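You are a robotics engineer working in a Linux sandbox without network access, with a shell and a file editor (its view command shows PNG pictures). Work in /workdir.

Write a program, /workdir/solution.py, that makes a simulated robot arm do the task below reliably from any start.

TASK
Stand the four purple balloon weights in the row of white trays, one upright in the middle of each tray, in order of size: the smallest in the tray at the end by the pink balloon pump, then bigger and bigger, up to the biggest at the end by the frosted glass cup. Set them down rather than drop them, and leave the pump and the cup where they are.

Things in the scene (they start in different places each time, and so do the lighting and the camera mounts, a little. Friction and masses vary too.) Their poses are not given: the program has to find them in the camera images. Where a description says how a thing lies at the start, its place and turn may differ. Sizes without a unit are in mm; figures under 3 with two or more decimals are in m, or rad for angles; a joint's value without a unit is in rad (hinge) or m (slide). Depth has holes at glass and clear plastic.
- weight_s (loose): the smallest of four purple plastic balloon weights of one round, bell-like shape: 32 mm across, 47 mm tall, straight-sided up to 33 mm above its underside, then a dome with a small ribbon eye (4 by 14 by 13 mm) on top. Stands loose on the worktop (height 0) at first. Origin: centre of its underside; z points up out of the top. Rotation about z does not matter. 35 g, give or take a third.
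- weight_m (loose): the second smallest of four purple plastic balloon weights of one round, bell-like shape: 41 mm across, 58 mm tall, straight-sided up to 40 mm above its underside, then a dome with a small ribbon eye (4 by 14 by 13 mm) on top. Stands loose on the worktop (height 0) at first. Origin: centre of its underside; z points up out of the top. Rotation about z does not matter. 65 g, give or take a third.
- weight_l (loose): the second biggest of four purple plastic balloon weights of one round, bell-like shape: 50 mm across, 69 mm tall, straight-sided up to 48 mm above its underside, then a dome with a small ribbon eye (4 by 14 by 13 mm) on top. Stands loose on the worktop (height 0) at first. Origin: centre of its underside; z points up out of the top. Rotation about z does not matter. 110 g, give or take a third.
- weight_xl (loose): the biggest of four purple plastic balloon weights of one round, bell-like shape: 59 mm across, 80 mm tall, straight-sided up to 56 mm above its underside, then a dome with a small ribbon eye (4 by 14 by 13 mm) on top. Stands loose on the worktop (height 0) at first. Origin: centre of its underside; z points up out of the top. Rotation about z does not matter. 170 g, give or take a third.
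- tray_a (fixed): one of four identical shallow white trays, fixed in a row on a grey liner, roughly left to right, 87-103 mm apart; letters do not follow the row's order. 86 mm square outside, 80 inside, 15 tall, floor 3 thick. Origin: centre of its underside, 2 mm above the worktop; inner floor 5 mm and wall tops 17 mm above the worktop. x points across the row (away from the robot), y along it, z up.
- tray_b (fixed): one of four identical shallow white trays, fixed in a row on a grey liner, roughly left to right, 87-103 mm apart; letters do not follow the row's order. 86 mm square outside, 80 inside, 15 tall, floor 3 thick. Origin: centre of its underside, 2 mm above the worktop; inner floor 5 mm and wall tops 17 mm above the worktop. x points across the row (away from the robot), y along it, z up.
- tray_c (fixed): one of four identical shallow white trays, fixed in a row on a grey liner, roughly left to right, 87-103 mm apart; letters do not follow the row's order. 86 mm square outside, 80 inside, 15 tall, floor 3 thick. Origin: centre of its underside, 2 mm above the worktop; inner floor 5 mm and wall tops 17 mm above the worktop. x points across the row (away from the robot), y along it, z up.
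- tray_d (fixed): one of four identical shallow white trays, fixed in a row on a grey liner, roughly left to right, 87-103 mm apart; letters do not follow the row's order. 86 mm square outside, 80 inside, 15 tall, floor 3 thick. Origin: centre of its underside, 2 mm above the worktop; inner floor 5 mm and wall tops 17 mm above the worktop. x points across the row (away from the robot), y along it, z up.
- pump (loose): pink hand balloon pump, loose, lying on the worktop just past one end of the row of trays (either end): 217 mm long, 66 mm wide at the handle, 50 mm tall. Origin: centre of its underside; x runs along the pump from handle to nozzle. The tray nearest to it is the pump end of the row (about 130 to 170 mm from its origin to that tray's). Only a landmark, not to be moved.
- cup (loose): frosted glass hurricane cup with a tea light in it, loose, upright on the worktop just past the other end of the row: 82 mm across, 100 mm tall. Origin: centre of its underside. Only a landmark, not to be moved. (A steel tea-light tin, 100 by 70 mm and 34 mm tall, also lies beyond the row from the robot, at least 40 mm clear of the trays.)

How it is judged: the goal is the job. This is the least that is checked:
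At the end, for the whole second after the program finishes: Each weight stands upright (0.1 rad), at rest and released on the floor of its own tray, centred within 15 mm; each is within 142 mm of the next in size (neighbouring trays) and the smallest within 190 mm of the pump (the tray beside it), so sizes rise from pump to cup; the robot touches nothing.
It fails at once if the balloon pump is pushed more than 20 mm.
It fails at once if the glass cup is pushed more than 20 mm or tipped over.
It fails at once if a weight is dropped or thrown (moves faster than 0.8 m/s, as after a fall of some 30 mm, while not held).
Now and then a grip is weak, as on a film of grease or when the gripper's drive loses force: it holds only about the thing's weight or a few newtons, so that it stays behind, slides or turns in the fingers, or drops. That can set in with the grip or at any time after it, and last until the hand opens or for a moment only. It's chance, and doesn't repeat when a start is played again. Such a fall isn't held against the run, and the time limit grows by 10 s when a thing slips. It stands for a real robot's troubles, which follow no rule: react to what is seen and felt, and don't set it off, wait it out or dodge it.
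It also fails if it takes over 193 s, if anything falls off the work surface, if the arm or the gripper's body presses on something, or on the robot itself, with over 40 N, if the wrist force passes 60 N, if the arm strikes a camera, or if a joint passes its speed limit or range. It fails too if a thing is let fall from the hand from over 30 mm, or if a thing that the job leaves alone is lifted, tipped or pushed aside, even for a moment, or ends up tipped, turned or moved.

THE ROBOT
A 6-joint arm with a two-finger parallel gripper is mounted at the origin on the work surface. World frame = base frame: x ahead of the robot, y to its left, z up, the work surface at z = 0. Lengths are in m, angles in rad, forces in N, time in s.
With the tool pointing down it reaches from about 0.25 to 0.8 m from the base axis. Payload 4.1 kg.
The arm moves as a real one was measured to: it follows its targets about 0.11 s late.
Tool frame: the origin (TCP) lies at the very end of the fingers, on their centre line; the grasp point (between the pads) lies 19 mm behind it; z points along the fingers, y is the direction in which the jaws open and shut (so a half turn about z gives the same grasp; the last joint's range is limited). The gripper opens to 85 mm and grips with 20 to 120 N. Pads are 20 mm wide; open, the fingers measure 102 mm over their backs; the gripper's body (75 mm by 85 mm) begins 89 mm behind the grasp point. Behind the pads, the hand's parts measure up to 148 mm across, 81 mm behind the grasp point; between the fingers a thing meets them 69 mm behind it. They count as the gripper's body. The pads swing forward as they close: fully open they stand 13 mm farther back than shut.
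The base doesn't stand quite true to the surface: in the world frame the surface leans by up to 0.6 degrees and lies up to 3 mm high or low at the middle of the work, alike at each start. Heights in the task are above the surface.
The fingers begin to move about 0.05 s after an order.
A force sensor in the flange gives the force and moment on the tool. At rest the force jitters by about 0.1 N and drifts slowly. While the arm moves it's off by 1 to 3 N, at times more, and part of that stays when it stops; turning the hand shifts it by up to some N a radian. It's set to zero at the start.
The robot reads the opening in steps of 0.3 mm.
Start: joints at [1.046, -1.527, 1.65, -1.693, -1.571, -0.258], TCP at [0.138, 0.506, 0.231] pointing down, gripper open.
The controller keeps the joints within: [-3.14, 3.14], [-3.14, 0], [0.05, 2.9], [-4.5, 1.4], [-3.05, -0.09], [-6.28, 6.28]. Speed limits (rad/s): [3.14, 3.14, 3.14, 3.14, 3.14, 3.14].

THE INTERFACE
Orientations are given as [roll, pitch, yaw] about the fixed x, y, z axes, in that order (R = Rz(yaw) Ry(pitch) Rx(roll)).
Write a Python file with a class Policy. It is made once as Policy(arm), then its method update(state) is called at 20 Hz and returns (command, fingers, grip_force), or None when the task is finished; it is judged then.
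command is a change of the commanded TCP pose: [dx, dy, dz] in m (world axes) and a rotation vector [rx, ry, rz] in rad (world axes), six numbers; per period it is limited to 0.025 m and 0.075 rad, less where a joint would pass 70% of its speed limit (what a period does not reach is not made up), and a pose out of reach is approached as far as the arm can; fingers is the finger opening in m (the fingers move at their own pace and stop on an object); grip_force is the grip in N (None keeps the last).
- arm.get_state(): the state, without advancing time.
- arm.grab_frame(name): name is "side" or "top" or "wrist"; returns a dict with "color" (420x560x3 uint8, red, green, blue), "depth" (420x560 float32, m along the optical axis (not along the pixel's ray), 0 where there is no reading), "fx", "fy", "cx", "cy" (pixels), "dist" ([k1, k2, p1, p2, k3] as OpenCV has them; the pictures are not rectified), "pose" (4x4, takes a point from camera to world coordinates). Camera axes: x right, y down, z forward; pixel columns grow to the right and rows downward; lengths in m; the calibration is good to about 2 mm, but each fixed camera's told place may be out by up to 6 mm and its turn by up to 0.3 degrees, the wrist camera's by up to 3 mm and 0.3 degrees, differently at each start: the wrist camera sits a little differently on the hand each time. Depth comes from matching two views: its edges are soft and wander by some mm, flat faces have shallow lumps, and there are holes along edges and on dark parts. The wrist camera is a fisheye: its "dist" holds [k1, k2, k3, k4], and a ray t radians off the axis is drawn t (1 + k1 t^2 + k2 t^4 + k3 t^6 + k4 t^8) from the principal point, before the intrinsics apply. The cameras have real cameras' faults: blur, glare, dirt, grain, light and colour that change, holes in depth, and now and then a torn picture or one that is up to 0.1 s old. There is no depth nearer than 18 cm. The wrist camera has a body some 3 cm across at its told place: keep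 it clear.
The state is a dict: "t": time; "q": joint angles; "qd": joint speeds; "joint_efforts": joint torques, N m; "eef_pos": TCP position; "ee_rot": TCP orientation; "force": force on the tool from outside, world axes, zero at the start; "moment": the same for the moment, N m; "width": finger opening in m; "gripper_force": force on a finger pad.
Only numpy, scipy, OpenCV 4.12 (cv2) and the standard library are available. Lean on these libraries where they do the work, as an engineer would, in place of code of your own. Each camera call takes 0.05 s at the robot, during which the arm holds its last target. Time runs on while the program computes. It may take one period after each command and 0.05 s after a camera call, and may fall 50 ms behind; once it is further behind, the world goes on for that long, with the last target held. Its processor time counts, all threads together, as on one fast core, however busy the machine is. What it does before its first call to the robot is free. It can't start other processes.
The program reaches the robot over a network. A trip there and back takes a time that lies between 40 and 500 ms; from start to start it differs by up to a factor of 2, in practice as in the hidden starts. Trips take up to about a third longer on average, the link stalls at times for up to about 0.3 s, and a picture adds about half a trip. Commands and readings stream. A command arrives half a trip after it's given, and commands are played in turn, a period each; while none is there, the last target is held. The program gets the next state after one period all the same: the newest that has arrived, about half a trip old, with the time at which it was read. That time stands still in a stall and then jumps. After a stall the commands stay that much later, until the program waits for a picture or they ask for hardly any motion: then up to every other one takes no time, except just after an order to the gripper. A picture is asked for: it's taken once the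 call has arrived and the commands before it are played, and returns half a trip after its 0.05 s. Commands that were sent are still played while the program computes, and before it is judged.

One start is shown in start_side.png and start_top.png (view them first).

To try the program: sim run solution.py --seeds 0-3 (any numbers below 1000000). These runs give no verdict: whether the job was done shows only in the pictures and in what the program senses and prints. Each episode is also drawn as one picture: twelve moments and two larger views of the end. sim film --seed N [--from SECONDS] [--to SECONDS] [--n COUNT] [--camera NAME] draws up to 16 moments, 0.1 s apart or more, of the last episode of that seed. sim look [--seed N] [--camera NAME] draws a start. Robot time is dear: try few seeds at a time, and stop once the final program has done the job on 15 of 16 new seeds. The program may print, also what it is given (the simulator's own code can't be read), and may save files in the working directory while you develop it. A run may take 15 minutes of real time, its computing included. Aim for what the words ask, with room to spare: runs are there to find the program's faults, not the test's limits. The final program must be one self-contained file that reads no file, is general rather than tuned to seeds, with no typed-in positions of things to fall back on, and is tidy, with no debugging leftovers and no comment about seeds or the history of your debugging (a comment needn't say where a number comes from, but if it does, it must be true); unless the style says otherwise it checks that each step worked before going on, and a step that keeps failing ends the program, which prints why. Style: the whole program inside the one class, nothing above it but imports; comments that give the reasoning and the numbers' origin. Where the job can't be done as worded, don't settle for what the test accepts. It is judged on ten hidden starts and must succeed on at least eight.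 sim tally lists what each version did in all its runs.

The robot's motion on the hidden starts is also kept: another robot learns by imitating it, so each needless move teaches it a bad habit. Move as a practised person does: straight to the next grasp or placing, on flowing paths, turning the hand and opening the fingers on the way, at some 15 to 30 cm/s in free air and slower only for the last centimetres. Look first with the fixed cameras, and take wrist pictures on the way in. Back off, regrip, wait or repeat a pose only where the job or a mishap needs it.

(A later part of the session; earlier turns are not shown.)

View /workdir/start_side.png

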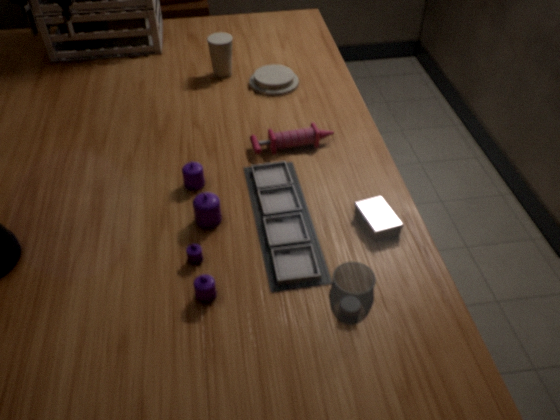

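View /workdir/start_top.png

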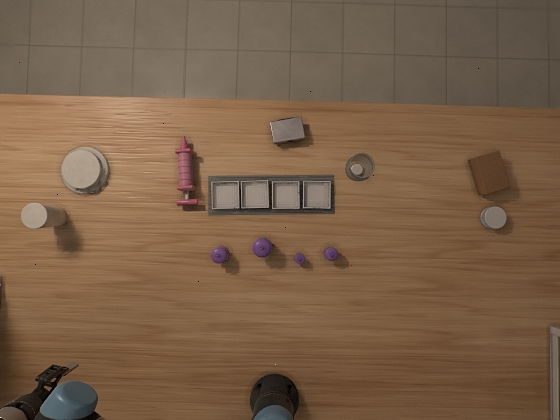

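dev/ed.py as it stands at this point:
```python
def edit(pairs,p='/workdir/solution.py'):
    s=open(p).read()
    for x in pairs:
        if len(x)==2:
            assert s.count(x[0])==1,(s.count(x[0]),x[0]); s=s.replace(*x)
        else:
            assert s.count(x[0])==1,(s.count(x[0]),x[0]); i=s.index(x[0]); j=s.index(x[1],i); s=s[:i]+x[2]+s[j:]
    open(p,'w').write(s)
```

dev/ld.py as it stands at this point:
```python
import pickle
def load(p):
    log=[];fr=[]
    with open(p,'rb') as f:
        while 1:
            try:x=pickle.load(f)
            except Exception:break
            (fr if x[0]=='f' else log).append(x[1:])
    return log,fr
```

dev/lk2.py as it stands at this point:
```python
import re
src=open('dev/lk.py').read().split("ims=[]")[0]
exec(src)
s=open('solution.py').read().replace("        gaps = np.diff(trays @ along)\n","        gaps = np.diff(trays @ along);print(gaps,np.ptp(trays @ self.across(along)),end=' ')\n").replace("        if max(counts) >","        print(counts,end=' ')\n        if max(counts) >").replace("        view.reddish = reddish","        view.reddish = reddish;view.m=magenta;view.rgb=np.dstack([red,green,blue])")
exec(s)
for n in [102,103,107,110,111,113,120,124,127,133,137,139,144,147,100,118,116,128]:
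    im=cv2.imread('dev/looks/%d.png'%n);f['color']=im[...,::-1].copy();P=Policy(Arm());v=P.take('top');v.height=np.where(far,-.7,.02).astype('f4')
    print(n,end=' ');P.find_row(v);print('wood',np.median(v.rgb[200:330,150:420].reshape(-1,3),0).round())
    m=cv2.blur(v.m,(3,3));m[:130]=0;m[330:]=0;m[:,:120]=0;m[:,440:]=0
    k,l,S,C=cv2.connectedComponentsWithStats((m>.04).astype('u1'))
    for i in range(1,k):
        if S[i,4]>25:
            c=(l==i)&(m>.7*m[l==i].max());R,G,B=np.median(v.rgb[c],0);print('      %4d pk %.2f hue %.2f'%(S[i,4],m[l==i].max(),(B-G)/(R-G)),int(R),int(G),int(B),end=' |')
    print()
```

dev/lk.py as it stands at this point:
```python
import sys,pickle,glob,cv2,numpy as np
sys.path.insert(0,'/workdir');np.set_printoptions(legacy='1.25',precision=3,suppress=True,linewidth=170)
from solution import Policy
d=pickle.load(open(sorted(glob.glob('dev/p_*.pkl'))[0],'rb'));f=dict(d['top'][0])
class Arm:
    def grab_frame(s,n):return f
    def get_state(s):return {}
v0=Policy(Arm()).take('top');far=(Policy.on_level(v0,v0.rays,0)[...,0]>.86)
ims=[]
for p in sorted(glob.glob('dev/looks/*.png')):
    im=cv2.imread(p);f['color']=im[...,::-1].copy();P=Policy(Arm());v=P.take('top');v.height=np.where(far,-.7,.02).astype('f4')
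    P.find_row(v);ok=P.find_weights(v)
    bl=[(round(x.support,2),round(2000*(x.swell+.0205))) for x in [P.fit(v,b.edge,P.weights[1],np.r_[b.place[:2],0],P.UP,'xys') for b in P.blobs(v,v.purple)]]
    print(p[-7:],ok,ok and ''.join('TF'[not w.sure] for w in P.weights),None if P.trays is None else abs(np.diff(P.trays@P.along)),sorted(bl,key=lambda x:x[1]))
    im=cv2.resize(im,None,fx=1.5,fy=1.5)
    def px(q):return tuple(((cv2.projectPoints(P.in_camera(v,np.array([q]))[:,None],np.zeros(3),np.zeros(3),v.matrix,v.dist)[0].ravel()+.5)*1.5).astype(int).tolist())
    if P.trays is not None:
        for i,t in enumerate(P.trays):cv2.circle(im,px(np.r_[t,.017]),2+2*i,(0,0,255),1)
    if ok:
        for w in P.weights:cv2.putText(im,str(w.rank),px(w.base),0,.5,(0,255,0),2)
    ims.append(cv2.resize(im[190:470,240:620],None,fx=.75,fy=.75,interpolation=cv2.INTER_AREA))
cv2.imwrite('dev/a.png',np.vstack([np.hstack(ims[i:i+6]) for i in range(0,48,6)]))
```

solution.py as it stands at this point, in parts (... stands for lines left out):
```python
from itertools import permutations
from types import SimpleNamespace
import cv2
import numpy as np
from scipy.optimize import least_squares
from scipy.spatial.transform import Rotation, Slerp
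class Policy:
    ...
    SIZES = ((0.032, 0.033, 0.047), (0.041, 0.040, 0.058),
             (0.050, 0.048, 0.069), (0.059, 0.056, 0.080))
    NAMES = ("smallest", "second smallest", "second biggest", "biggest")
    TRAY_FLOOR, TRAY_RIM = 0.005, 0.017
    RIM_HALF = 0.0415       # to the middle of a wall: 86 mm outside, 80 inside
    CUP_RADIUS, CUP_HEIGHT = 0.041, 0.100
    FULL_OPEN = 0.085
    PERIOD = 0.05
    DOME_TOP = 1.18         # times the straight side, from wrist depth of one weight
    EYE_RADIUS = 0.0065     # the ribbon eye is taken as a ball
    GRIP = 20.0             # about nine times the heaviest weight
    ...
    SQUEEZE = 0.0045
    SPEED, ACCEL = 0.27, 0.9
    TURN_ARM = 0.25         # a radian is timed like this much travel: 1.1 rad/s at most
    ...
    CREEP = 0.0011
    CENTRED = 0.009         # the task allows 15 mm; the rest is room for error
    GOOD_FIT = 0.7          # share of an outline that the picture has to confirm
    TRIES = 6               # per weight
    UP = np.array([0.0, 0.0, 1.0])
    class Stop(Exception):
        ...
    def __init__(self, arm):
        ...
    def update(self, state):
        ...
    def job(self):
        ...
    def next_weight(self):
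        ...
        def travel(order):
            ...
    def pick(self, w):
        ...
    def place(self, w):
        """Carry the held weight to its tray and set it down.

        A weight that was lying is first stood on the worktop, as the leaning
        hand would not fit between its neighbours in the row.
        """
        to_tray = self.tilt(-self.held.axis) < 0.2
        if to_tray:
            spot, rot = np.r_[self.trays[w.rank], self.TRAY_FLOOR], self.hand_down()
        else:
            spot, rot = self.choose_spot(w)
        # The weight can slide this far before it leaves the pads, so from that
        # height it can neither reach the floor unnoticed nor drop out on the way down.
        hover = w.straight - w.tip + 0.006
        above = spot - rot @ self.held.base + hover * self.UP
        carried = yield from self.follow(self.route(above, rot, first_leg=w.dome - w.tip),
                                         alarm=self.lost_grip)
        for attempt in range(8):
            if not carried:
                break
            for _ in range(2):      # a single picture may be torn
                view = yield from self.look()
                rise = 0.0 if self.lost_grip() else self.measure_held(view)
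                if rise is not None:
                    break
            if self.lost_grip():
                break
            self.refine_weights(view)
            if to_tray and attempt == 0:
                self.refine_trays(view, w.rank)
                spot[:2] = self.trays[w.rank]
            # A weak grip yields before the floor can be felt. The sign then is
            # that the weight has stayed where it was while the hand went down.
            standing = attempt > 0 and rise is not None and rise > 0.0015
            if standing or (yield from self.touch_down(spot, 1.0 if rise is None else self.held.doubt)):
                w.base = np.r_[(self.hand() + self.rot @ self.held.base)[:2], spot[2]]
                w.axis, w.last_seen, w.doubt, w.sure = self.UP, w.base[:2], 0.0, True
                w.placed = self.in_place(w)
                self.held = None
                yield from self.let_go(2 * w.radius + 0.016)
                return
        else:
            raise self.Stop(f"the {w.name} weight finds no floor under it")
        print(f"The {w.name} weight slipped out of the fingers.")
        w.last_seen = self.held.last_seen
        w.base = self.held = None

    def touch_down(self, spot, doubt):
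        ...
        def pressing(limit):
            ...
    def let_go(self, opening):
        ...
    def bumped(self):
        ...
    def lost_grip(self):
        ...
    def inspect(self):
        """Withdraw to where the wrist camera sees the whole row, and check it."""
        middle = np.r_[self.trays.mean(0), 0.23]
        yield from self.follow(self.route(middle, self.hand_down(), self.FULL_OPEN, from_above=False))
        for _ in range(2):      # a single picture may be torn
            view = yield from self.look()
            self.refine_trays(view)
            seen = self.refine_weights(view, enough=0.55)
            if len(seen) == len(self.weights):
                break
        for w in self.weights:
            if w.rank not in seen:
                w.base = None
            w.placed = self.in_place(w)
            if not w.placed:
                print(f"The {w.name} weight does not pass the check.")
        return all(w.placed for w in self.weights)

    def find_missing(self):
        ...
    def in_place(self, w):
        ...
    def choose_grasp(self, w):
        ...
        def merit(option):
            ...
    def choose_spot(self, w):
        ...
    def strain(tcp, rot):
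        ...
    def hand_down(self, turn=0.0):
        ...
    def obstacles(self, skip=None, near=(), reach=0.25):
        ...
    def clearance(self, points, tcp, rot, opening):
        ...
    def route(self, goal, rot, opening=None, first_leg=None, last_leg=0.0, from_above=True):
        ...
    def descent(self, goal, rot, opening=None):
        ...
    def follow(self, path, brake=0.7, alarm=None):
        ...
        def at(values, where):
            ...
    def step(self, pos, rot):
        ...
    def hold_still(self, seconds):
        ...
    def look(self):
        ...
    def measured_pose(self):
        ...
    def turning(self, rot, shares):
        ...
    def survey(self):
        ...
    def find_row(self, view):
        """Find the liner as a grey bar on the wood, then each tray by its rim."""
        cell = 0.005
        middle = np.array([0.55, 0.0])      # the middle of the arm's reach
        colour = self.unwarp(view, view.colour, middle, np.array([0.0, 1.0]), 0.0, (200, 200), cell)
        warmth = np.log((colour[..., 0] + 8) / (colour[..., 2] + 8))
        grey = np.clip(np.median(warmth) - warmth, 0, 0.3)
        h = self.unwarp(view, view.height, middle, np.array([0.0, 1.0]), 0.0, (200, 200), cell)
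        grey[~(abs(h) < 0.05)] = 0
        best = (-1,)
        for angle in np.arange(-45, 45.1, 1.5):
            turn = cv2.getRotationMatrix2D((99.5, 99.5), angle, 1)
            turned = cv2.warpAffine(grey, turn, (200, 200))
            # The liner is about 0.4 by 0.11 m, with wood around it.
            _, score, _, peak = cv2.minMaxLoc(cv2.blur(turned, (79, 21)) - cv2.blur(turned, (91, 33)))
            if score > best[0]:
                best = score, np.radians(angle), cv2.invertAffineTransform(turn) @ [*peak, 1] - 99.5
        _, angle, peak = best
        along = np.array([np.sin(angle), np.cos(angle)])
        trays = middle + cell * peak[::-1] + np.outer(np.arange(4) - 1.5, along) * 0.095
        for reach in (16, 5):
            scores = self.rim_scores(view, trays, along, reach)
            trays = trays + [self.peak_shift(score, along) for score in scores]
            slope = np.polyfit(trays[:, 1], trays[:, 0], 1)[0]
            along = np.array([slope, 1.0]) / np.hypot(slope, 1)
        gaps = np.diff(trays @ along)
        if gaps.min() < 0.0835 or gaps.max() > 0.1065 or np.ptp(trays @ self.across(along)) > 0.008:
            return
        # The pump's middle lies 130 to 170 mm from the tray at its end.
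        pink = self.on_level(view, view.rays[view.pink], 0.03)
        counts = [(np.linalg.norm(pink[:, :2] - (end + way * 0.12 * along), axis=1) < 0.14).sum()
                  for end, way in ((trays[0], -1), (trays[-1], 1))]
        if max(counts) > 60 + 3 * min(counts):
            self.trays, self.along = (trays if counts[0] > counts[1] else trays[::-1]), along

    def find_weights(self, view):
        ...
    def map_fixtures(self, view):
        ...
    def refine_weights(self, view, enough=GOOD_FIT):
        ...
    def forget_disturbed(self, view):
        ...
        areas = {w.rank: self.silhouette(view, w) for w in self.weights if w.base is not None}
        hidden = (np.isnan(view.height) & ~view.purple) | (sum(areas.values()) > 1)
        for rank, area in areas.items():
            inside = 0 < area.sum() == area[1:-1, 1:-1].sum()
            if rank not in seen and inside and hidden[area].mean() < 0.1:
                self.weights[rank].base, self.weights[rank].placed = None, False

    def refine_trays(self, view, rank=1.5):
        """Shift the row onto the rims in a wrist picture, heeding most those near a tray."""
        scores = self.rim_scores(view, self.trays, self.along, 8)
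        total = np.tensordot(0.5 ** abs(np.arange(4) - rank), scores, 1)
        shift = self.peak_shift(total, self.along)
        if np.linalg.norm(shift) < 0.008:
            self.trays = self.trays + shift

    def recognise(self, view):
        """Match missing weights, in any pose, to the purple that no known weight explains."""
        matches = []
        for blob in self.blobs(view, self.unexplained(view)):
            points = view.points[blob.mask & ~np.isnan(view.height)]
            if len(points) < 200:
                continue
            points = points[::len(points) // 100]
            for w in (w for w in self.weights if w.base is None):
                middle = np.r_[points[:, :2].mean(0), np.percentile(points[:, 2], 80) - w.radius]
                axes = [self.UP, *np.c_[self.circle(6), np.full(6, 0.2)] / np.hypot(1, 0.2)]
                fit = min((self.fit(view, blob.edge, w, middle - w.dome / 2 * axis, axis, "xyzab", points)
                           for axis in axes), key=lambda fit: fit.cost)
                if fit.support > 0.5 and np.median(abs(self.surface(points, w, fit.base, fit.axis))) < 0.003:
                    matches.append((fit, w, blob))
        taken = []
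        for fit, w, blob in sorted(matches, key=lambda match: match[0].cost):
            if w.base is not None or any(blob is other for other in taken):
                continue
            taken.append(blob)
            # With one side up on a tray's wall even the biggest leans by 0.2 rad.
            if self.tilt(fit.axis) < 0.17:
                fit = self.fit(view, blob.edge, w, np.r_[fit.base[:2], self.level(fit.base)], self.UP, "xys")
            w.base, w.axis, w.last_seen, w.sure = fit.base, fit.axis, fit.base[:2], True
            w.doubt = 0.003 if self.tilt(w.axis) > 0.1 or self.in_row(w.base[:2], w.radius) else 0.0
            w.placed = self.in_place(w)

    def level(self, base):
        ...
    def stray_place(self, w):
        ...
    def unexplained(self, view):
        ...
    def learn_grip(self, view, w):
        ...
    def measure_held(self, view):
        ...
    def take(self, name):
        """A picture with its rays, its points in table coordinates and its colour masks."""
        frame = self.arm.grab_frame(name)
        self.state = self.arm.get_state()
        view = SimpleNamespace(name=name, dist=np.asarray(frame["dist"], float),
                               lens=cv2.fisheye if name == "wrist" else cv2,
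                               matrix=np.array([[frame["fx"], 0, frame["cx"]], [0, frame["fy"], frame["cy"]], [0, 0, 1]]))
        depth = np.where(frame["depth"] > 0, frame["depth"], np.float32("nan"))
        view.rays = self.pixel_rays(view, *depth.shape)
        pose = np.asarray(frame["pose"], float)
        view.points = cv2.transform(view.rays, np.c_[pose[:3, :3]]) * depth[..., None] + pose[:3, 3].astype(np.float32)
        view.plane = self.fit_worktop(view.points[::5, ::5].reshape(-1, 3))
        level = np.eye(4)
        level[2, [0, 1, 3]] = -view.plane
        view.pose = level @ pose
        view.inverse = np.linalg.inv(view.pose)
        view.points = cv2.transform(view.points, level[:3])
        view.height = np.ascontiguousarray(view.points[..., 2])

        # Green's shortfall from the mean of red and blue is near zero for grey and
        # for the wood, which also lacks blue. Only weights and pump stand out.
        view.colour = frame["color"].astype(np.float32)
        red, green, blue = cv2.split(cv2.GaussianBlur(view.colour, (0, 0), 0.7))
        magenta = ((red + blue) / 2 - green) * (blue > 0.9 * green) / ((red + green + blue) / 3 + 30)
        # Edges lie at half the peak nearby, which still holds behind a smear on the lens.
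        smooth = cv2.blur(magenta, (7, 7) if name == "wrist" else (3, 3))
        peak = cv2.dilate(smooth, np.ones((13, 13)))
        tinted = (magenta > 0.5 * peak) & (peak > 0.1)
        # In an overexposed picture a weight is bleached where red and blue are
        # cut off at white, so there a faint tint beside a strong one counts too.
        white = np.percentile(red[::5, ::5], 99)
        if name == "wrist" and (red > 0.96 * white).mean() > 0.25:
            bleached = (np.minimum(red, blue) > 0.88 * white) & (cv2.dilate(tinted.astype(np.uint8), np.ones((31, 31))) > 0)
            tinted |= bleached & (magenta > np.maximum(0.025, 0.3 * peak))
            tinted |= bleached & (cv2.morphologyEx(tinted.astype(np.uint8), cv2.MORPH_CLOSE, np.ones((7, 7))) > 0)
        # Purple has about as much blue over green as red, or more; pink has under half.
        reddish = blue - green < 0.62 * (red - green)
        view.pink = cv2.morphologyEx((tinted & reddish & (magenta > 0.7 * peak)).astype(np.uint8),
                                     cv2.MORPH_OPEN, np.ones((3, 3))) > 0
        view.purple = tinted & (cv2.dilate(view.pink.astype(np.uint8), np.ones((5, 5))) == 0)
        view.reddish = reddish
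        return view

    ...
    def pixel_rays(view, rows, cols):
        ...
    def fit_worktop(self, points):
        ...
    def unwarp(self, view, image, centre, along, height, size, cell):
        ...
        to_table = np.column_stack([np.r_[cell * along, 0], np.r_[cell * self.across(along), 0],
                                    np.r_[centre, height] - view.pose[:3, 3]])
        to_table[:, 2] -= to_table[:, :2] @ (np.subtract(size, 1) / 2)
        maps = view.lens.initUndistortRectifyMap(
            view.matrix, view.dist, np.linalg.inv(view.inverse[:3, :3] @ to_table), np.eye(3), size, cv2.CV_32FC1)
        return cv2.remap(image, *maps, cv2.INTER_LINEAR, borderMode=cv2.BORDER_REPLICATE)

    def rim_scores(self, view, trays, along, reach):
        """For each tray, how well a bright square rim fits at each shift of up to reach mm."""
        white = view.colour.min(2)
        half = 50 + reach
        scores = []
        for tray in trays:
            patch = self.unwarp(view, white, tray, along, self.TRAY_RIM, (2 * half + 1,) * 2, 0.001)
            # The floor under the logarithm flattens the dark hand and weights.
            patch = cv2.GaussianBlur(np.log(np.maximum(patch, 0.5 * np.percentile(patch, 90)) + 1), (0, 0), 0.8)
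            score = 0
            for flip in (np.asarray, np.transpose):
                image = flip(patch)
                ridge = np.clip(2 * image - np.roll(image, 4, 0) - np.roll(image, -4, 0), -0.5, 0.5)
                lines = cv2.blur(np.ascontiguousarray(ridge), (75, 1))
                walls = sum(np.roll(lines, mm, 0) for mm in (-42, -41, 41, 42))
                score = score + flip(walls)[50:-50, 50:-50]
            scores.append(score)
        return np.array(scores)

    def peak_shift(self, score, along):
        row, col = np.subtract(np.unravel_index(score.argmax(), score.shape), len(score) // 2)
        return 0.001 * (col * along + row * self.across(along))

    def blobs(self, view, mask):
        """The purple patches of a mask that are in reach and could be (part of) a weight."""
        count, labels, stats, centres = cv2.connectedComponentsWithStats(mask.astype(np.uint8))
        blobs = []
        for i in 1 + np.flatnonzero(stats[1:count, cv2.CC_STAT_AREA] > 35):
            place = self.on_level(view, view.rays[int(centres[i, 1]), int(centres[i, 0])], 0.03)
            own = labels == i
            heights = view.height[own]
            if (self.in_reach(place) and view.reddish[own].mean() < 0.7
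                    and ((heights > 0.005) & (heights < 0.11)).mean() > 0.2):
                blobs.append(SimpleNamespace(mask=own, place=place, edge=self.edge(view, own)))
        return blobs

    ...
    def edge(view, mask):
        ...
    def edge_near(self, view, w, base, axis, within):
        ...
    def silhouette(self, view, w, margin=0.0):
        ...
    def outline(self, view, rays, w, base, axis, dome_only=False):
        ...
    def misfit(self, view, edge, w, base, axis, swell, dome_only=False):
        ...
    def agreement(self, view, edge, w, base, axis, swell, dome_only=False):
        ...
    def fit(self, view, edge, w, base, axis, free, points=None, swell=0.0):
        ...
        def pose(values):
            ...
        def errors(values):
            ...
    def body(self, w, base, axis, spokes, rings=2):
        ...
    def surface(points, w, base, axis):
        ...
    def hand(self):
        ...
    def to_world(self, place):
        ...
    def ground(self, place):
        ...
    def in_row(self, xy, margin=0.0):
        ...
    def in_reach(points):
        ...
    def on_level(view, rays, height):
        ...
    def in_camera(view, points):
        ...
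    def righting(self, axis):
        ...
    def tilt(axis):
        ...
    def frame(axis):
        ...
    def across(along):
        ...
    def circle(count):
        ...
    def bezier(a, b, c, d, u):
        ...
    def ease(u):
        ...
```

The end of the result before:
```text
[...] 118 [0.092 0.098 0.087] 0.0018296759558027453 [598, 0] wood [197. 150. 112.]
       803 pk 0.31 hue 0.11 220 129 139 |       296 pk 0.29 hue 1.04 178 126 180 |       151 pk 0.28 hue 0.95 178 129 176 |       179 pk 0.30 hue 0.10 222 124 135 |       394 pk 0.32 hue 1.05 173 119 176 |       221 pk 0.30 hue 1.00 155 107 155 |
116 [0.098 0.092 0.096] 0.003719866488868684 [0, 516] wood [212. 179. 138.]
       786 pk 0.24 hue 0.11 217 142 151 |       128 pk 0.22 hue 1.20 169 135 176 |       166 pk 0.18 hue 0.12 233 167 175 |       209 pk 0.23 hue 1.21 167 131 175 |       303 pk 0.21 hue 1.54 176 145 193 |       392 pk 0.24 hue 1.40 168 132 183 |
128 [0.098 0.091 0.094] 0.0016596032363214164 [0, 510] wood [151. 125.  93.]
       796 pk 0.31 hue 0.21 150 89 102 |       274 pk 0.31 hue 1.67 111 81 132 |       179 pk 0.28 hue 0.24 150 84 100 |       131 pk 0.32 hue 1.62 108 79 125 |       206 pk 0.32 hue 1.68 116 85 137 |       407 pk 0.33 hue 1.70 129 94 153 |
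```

```bash
cd /workdir; cat > dev/lk3.py <<'E'
exec(open('dev/lk.py').read().split("ims=[]")[0])
s=open('solution.py').read().replace("        for reach in (16, 5):","        self.t0,self.a0=trays,along\n        for reach in (16, 5):").replace("        view.reddish = reddish","        view.reddish = reddish;view.m=magenta;view.rgb=np.dstack([red,green,blue])")
exec(s);ims=[];H=[]
for n in range(100,148):
    im=cv2.imread('dev/looks/%d.png'%n);f['color']=im[...,::-1].copy();P=Policy(Arm());v=P.take('top');v.height=np.where(far,-.7,.02).astype('f4')
    P.find_row(v)
    if n in [102,107,110,111,113,120,124,127,133,137,139,147,118,116,119,115,126,105]:
        p=P.unwarp(v,v.colour,P.t0.mean(0),P.a0,.017,(560,190),.0008);ims.append(np.clip(p*230/np.percentile(p,98),0,255).astype('u1')[...,::-1])
    m=cv2.blur(v.m,(3,3));m[:130]=0;m[330:]=0;m[:,:120]=0;m[:,440:]=0
    k,l,S,C=cv2.connectedComponentsWithStats((m>.12).astype('u1'));i=S[1:,4].argmax()+1
    R,G,B=v.rgb[(l==i)&(m>.7*m[l==i].max())].T;H.append(np.percentile((B-G)/(R-G),[50,90]))
print(np.sort(np.array(H),0).T)
cv2.imwrite('dev/a.png',np.vstack([np.hstack(ims[i:i+3]) for i in range(0,18,3)]))
E
OMP_NUM_THREADS=1 python3 dev/lk3.py
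```

View /workdir/dev/a.png

```text
[[0.033 0.035 0.049 0.05  0.071 0.073 0.073 0.074 0.081 0.082 0.1   0.102 0.102 0.102 0.105 0.11  0.113 0.115 0.117 0.117 0.117 0.121 0.123 0.123 0.131 0.133 0.134
  0.136 0.14  0.151 0.152 0.153 0.158 0.158 0.162 0.162 0.162 0.169 0.175 0.177 0.19  0.198 0.198 0.204 0.208 0.211 0.224 0.227]
 [0.055 0.065 0.069 0.081 0.099 0.104 0.109 0.11  0.11  0.112 0.119 0.125 0.128 0.13  0.132 0.136 0.137 0.139 0.14  0.14  0.142 0.144 0.147 0.148 0.159 0.16  0.161
  0.169 0.174 0.176 0.177 0.179 0.18  0.183 0.184 0.185 0.192 0.192 0.196 0.204 0.209 0.211 0.217 0.219 0.227 0.233 0.243 0.243]]
```

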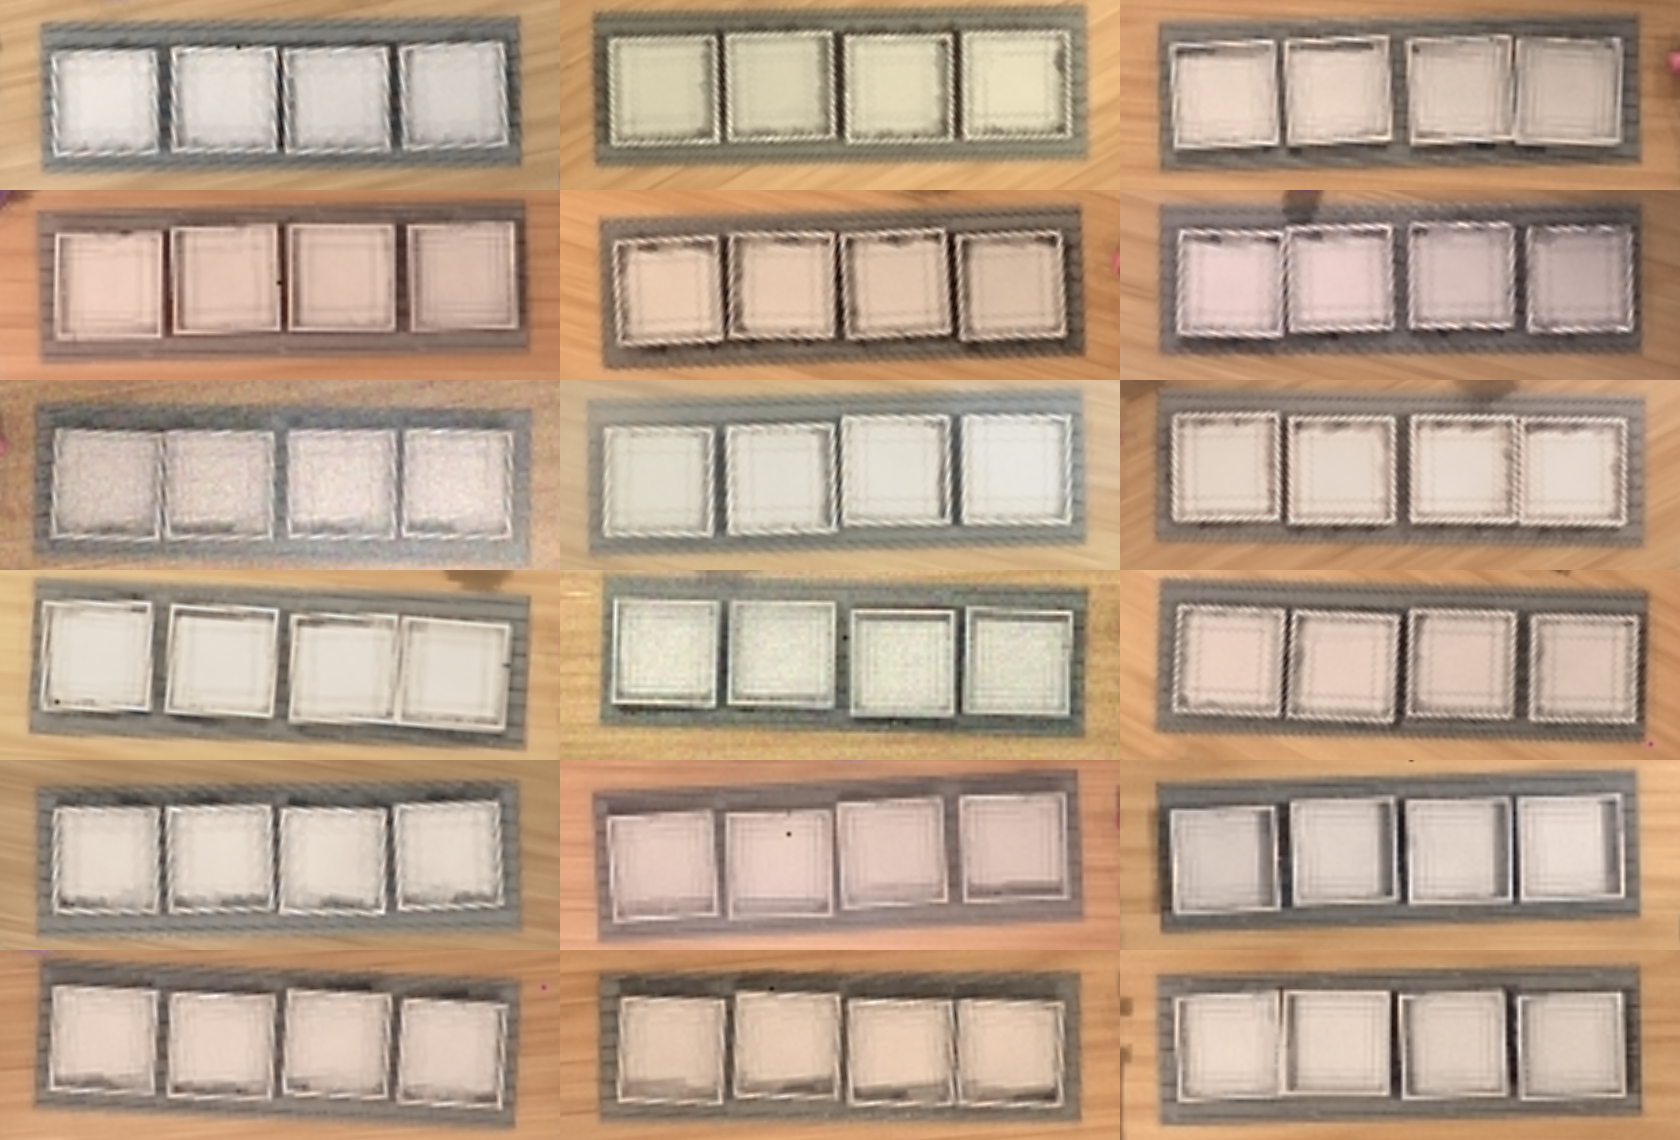

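```bash
cd /workdir/dev; python3 - <<'E'
from ed import edit
edit([
("    def rim_scores","    def peak_shift",'''    def tray_scores(self, view, trays, along, reach):
        """For each tray, how well one fits at each shift of up to reach mm."""
        def square(image, size):
            return cv2.blur(image, (size, size))[50:-50, 50:-50]

        def ring(image, inner, outer):
            return (outer ** 2 * square(image, outer) - inner ** 2 * square(image, inner)) / (outer ** 2 - inner ** 2)

        scores = []
        for tray in trays:
            white, height = (self.unwarp(view, image, tray, along, self.TRAY_RIM, (101 + 2 * reach,) * 2, 0.001)
                             for image in (view.colour[..., 1], view.height))
            # A bright rim (80 to 86 mm across) with the dark liner just outside it.
            liner, floor = np.percentile(white, (15, 85))
            bright = np.clip((white - liner) / (floor - liner + 1), 0, 1.2).astype(np.float32)
            score = ring(bright, 79, 87) - ring(bright, 87, 95)
            if view.name == "wrist":
                # Up close the walls show in depth, which shadows and glare do not fool.
                wall = np.where(height < 0.025, np.clip((height - self.TRAY_FLOOR) / 0.01, 0, 1), 0).astype(np.float32)
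                score += ring(wall, 79, 87) - (ring(wall, 63, 71) + ring(wall, 95, 101)) / 2
            else:
                # From afar a wall's shadow looks like a gap, but only a gap darkens the whole square.
                score += 3 * square(bright, 85)
            scores.append(score)
        return np.array(scores)

'''),
("            scores = self.rim_scores(view, trays, along, reach)","            scores = self.tray_scores(view, trays, along, reach)"),
("    def refine_trays","    def recognise",'''    def refine_trays(self, view):
        """Move the trays onto their rims in a wrist picture; a half hidden one moves with the others."""
        scores = self.tray_scores(view, self.trays, self.along, 10)
        plain = scores.max((1, 2)) > 0.5
        if plain.any():
            shifts = np.array([self.peak_shift(score, self.along) for score in scores])
            shifts[~plain] = shifts[plain].mean(0)
            self.trays = self.trays + shifts

'''),
("self.refine_trays(view, w.rank)","self.refine_trays(view)"),
("@ self.across(along)) > 0.008:","@ self.across(along)) > 0.014:"),
("(peak > 0.1)","(peak > (0.1 if name == \"wrist\" else 0.07))"),
("        # Purple has about","        view.pink =",'''        # Blue's lead over green, as a share of red's, was under 0.25 on the pump
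        # and over 0.4 on the weights in all lightings seen.
        reddish = blue - green < 0.33 * (red - green)
'''),
("(tinted & reddish & (magenta > 0.7 * peak))","(tinted & reddish & (magenta > np.maximum(0.7 * peak, 0.12)))"),
("view.reddish[own].mean() < 0.7","view.reddish[own].mean() < 0.85"),
])
s=open('lk.py').read()
s=s.replace("        for i,t in enumerate(P.trays):cv2.circle(im,px(np.r_[t,.017]),2+2*i,(0,0,255),1)","""        for i,t in enumerate(P.trays):cv2.circle(im,px(np.r_[t,.017]),2+2*i,(0,0,255),1)
        p=P.unwarp(v,v.colour,P.trays.mean(0),P.along,.017,(420,120),.001);p=np.clip(p*230/np.percentile(p,98),0,255).astype('u1')[...,::-1].copy()
        for t in P.trays:
            c=(t-P.trays.mean(0))@np.array([P.along,P.across(P.along)]).T*1000+[209.5,59.5]
            for dx,dy in [(-1,-1),(1,1),(-1,1),(1,-1)]:cv2.circle(p,(round(c[0]+41.5*dx),round(c[1]+41.5*dy)),2,(0,0,255),-1)
    else:p=np.zeros((120,420,3),'u1')
    rows.append(p)""").replace("ims=[]","ims=[];rows=[]")+"cv2.imwrite('dev/b.png',np.vstack([np.hstack(rows[i:i+4]) for i in range(0,48,4)]))\n"
open('lk.py','w').write(s)
E
cat > tr.py <<'E'
import sys,pickle,glob,cv2,numpy as np
sys.path.insert(0,'/workdir');np.set_printoptions(legacy='1.25',precision=2,suppress=True,linewidth=170)
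from solution import Policy
from ld import load
class Arm:
    def grab_frame(s,n):return s.f[1]
    def get_state(s):return s.f[2]
for p in sys.argv[1:]:
    fr=pickle.load(open(p,'rb'))[1] if 'old' in p else load(p)[1]
    A=Arm();P=Policy(A);A.f=fr[0];P.survey();print(p,np.diff(P.trays@P.along)*1000)
    for i,f in enumerate(fr[1:14]):
        if f[0]!='wrist':continue
        A.f=f;v=P.take('wrist');P.plane=v.plane
        if i==0:P.refine_weights(v)
        if P.in_row(f[2]['eef_pos'][:2]):
            S=P.tray_scores(v,P.trays,P.along,10);k=np.linalg.norm(P.trays-f[2]['eef_pos'][:2],axis=1).argmin() if f[2]['gripper_force']>5 else -1
            print('   ',' '.join('%s%.2f(%3.0f,%3.0f)'%(' *'[int(j==k)],s.max(),*(1000*P.peak_shift(s,P.along))) for j,s in enumerate(S)))
E
cd ..; OMP_NUM_THREADS=1 python3 dev/lk.py | cut -c1-150;  OMP_NUM_THREADS=1 python3 dev/tr.py dev/r_*.pkl dev/old_seed1.pkl
```

View /workdir/dev/b.png

```text
100.png True TTTT [0.097 0.09  0.094] [(1.0, 32), (1.0, 43), (1.0, 52), (1.0, 60)]
101.png True TTTT [0.093 0.097 0.101] [(0.92, 31), (1.0, 43), (1.0, 53), (1.0, 63)]
102.png True TTTT [0.096 0.09  0.093] [(1.0, 33), (1.0, 41), (1.0, 51), (1.0, 57)]
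103.png True TTTT [0.092 0.091 0.101] [(1.0, 36), (1.0, 44), (1.0, 50), (1.0, 63)]
104.png True TTTT [0.099 0.095 0.094] [(1.0, 36), (1.0, 44), (1.0, 52), (1.0, 62)]
105.png True TTTT [0.093 0.095 0.094] [(1.0, 33), (1.0, 43), (1.0, 52), (1.0, 61)]
106.png True TTTT [0.091 0.092 0.093] [(1.0, 33), (1.0, 43), (1.0, 52), (1.0, 61)]
107.png True TTTT [0.088 0.097 0.091] [(1.0, 31), (1.0, 42), (1.0, 51), (1.0, 59)]
108.png True TTTT [0.095 0.099 0.091] [(0.96, 33), (1.0, 42), (1.0, 51), (1.0, 61)]
109.png True TTTT [0.096 0.1   0.089] [(0.96, 35), (1.0, 44), (1.0, 52), (1.0, 62)]
110.png True TTTT [0.096 0.093 0.094] [(1.0, 35), (1.0, 45), (1.0, 54), (1.0, 64)]
111.png True TTTT [0.092 0.091 0.092] [(1.0, 33), (1.0, 43), (1.0, 50), (1.0, 61)]
112.png True TTTT [0.094 0.093 0.093] [(1.0, 35), (1.0, 44), (1.0, 53), (1.0, 63)]
113.png True TTTT [0.094 0.097 0.089] [(1.0, 35), (1.0, 41), (1.0, 51), (1.0, 59)]
114.png True TTTT [0.096 0.095 0.1  ] [(1.0, 34), (1.0, 45), (1.0, 54), (1.0, 63)]
115.png True TTTT [0.091 0.097 0.093] [(1.0, 34), (1.0, 44), (1.0, 53), (1.0, 62)]
116.png True TTTT [0.096 0.092 0.098] [(0.96, 33), (1.0, 41), (1.0, 51), (1.0, 60)]
117.png True TTTT [0.092 0.092 0.098] [(1.0, 32), (1.0, 40), (1.0, 51), (1.0, 61)]
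118.png True TTTT [0.092 0.098 0.087] [(1.0, 34), (1.0, 43), (1.0, 53), (1.0, 61)]
119.png True TTTT [0.088 0.098 0.1  ] [(0.96, 32), (1.0, 42), (1.0, 50), (1.0, 62)]
120.png True TTTT [0.093 0.096 0.094] [(0.96, 32), (1.0, 39), (1.0, 49), (1.0, 57)]
121.png True TTTT [0.099 0.091 0.094] [(1.0, 34), (1.0, 45), (1.0, 52), (1.0, 61)]
122.png True TTTT [0.09  0.098 0.09 ] [(0.96, 33), (1.0, 42), (1.0, 51), (1.0, 60)]
123.png True TTTT [0.093 0.097 0.093] [(0.92, 31), (1.0, 40), (1.0, 49), (1.0, 58)]
124.png True TTTT [0.097 0.095 0.092] [(0.96, 32), (1.0, 44), (1.0, 53), (1.0, 62)]
125.png True TTTT [0.099 0.089 0.1  ] [(1.0, 35), (1.0, 42), (1.0, 53), (1.0, 61)]
126.png True TTTT [0.092 0.091 0.091] [(0.92, 32), (1.0, 41), (1.0, 52), (1.0, 61)]
127.png True TTTT [0.097 0.091 0.093] [(1.0, 35), (1.0, 44), (1.0, 52), (1.0, 62)]
128.png True TTTT [0.094 0.091 0.098] [(0.96, 32), (1.0, 40), (1.0, 50), (1.0, 58)]
129.png True TTTT [0.096 0.091 0.096] [(0.96, 33), (1.0, 40), (1.0, 50), (1.0, 58)]
130.png True TTTT [0.091 0.091 0.095] [(1.0, 34), (1.0, 42), (1.0, 51), (1.0, 62)]
131.png True TTTT [0.094 0.1   0.094] [(0.96, 33), (1.0, 42), (1.0, 51), (1.0, 61)]
132.png True TTTT [0.096 0.089 0.1  ] [(0.92, 32), (1.0, 42), (1.0, 50), (1.0, 60)]
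133.png True TTTT [0.095 0.092 0.09 ] [(0.88, 32), (1.0, 40), (1.0, 49), (1.0, 59)]
134.png True TTTT [0.093 0.093 0.098] [(1.0, 33), (1.0, 42), (1.0, 49), (1.0, 59)]
135.png True TTTT [0.091 0.091 0.096] [(1.0, 34), (1.0, 43), (1.0, 53), (1.0, 61)]
136.png True TTTT [0.096 0.097 0.092] [(0.96, 33), (1.0, 41), (1.0, 51), (1.0, 61)]
137.png True TTTT [0.095 0.092 0.093] [(1.0, 36), (1.0, 43), (1.0, 51), (1.0, 61)]
138.png True TTTT [0.092 0.095 0.09 ] [(0.96, 30), (1.0, 40), (1.0, 49), (1.0, 59)]
139.png True TTTT [0.089 0.091 0.092] [(0.96, 34), (1.0, 43), (1.0, 52), (1.0, 61)]
140.png True TTTT [0.096 0.099 0.092] [(0.96, 32), (1.0, 41), (1.0, 52), (1.0, 61)]
141.png True TTTT [0.093 0.094 0.1  ] [(1.0, 34), (1.0, 44), (1.0, 52), (1.0, 61)]
142.png True TTTT [0.099 0.095 0.1  ] [(1.0, 34), (1.0, 42), (1.0, 51), (1.0, 61)]
143.png True TTTT [0.101 0.091 0.098] [(1.0, 34), (0.58, 38), (1.0, 45), (1.0, 54), (1.0, 64)]
144.png True TTTT [0.094 0.095 0.094] [(0.96, 35), (1.0, 45), (1.0, 53), (1.0, 61)]
145.png True TTTT [0.094 0.097 0.098] [(1.0, 31), (1.0, 42), (1.0, 51), (1.0, 62)]
146.png True TTTT [0.093 0.092 0.095] [(1.0, 34), (1.0, 43), (1.0, 52), (1.0, 62)]
147.png True TTTT [0.084 0.094 0.094] [(1.0, 32), (1.0, 42), (1.0, 52), (1.0, 59)]
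dev/r_120060.pkl [-98.02 -93.96 -92.04]
     0.59( -0,  2)  1.31( -0,  1) *0.64( -1, -0)  0.23(  0,  0)
    *0.91( -0,  2)  0.15( -5,  0)  0.04( -4,-11)  0.05( -7,  9)
dev/r_120362.pkl [-98.12 -90.39 -99.99]
     0.41(  7, 10)  1.03( -3, -5)  1.09( -3,  3) *0.60( -5,  2)
    *1.02( -2,  2)  0.13( -2,  1)  0.16( -6,  6)  0.10( -0, -4)
dev/r_9701523.pkl [ 92.   102.02  94.99]
     0.07(  2, -4)  0.15( -3, -4) *0.55(  1,  3)  1.11(  1,  2)
     0.13(  9,  0) *0.59(  1,  3)  1.06(  1,  2)  0.25(  2,  0)
     0.10(  5,  2) *0.67(  1,  3)  0.69(  1,  3)  0.28( -5, -9)
     0.02(  8,  8)  0.06(  7, -4)  0.26(  1,  2) *0.50(  1,  3)
Traceback (most recent call last):
  File "/workdir/dev/tr.py", line 10, in <module>
    A=Arm();P=Policy(A);A.f=fr[0];P.survey();print(p,np.diff(P.trays@P.along)*1000)
                                  ~~~~~~~~^^
  File "/workdir/solution.py", line 528, in survey
    raise self.Stop("the trays and the pump cannot be made out" if self.trays is None
solution.Policy.Stop: the trays and the pump cannot be made out
```

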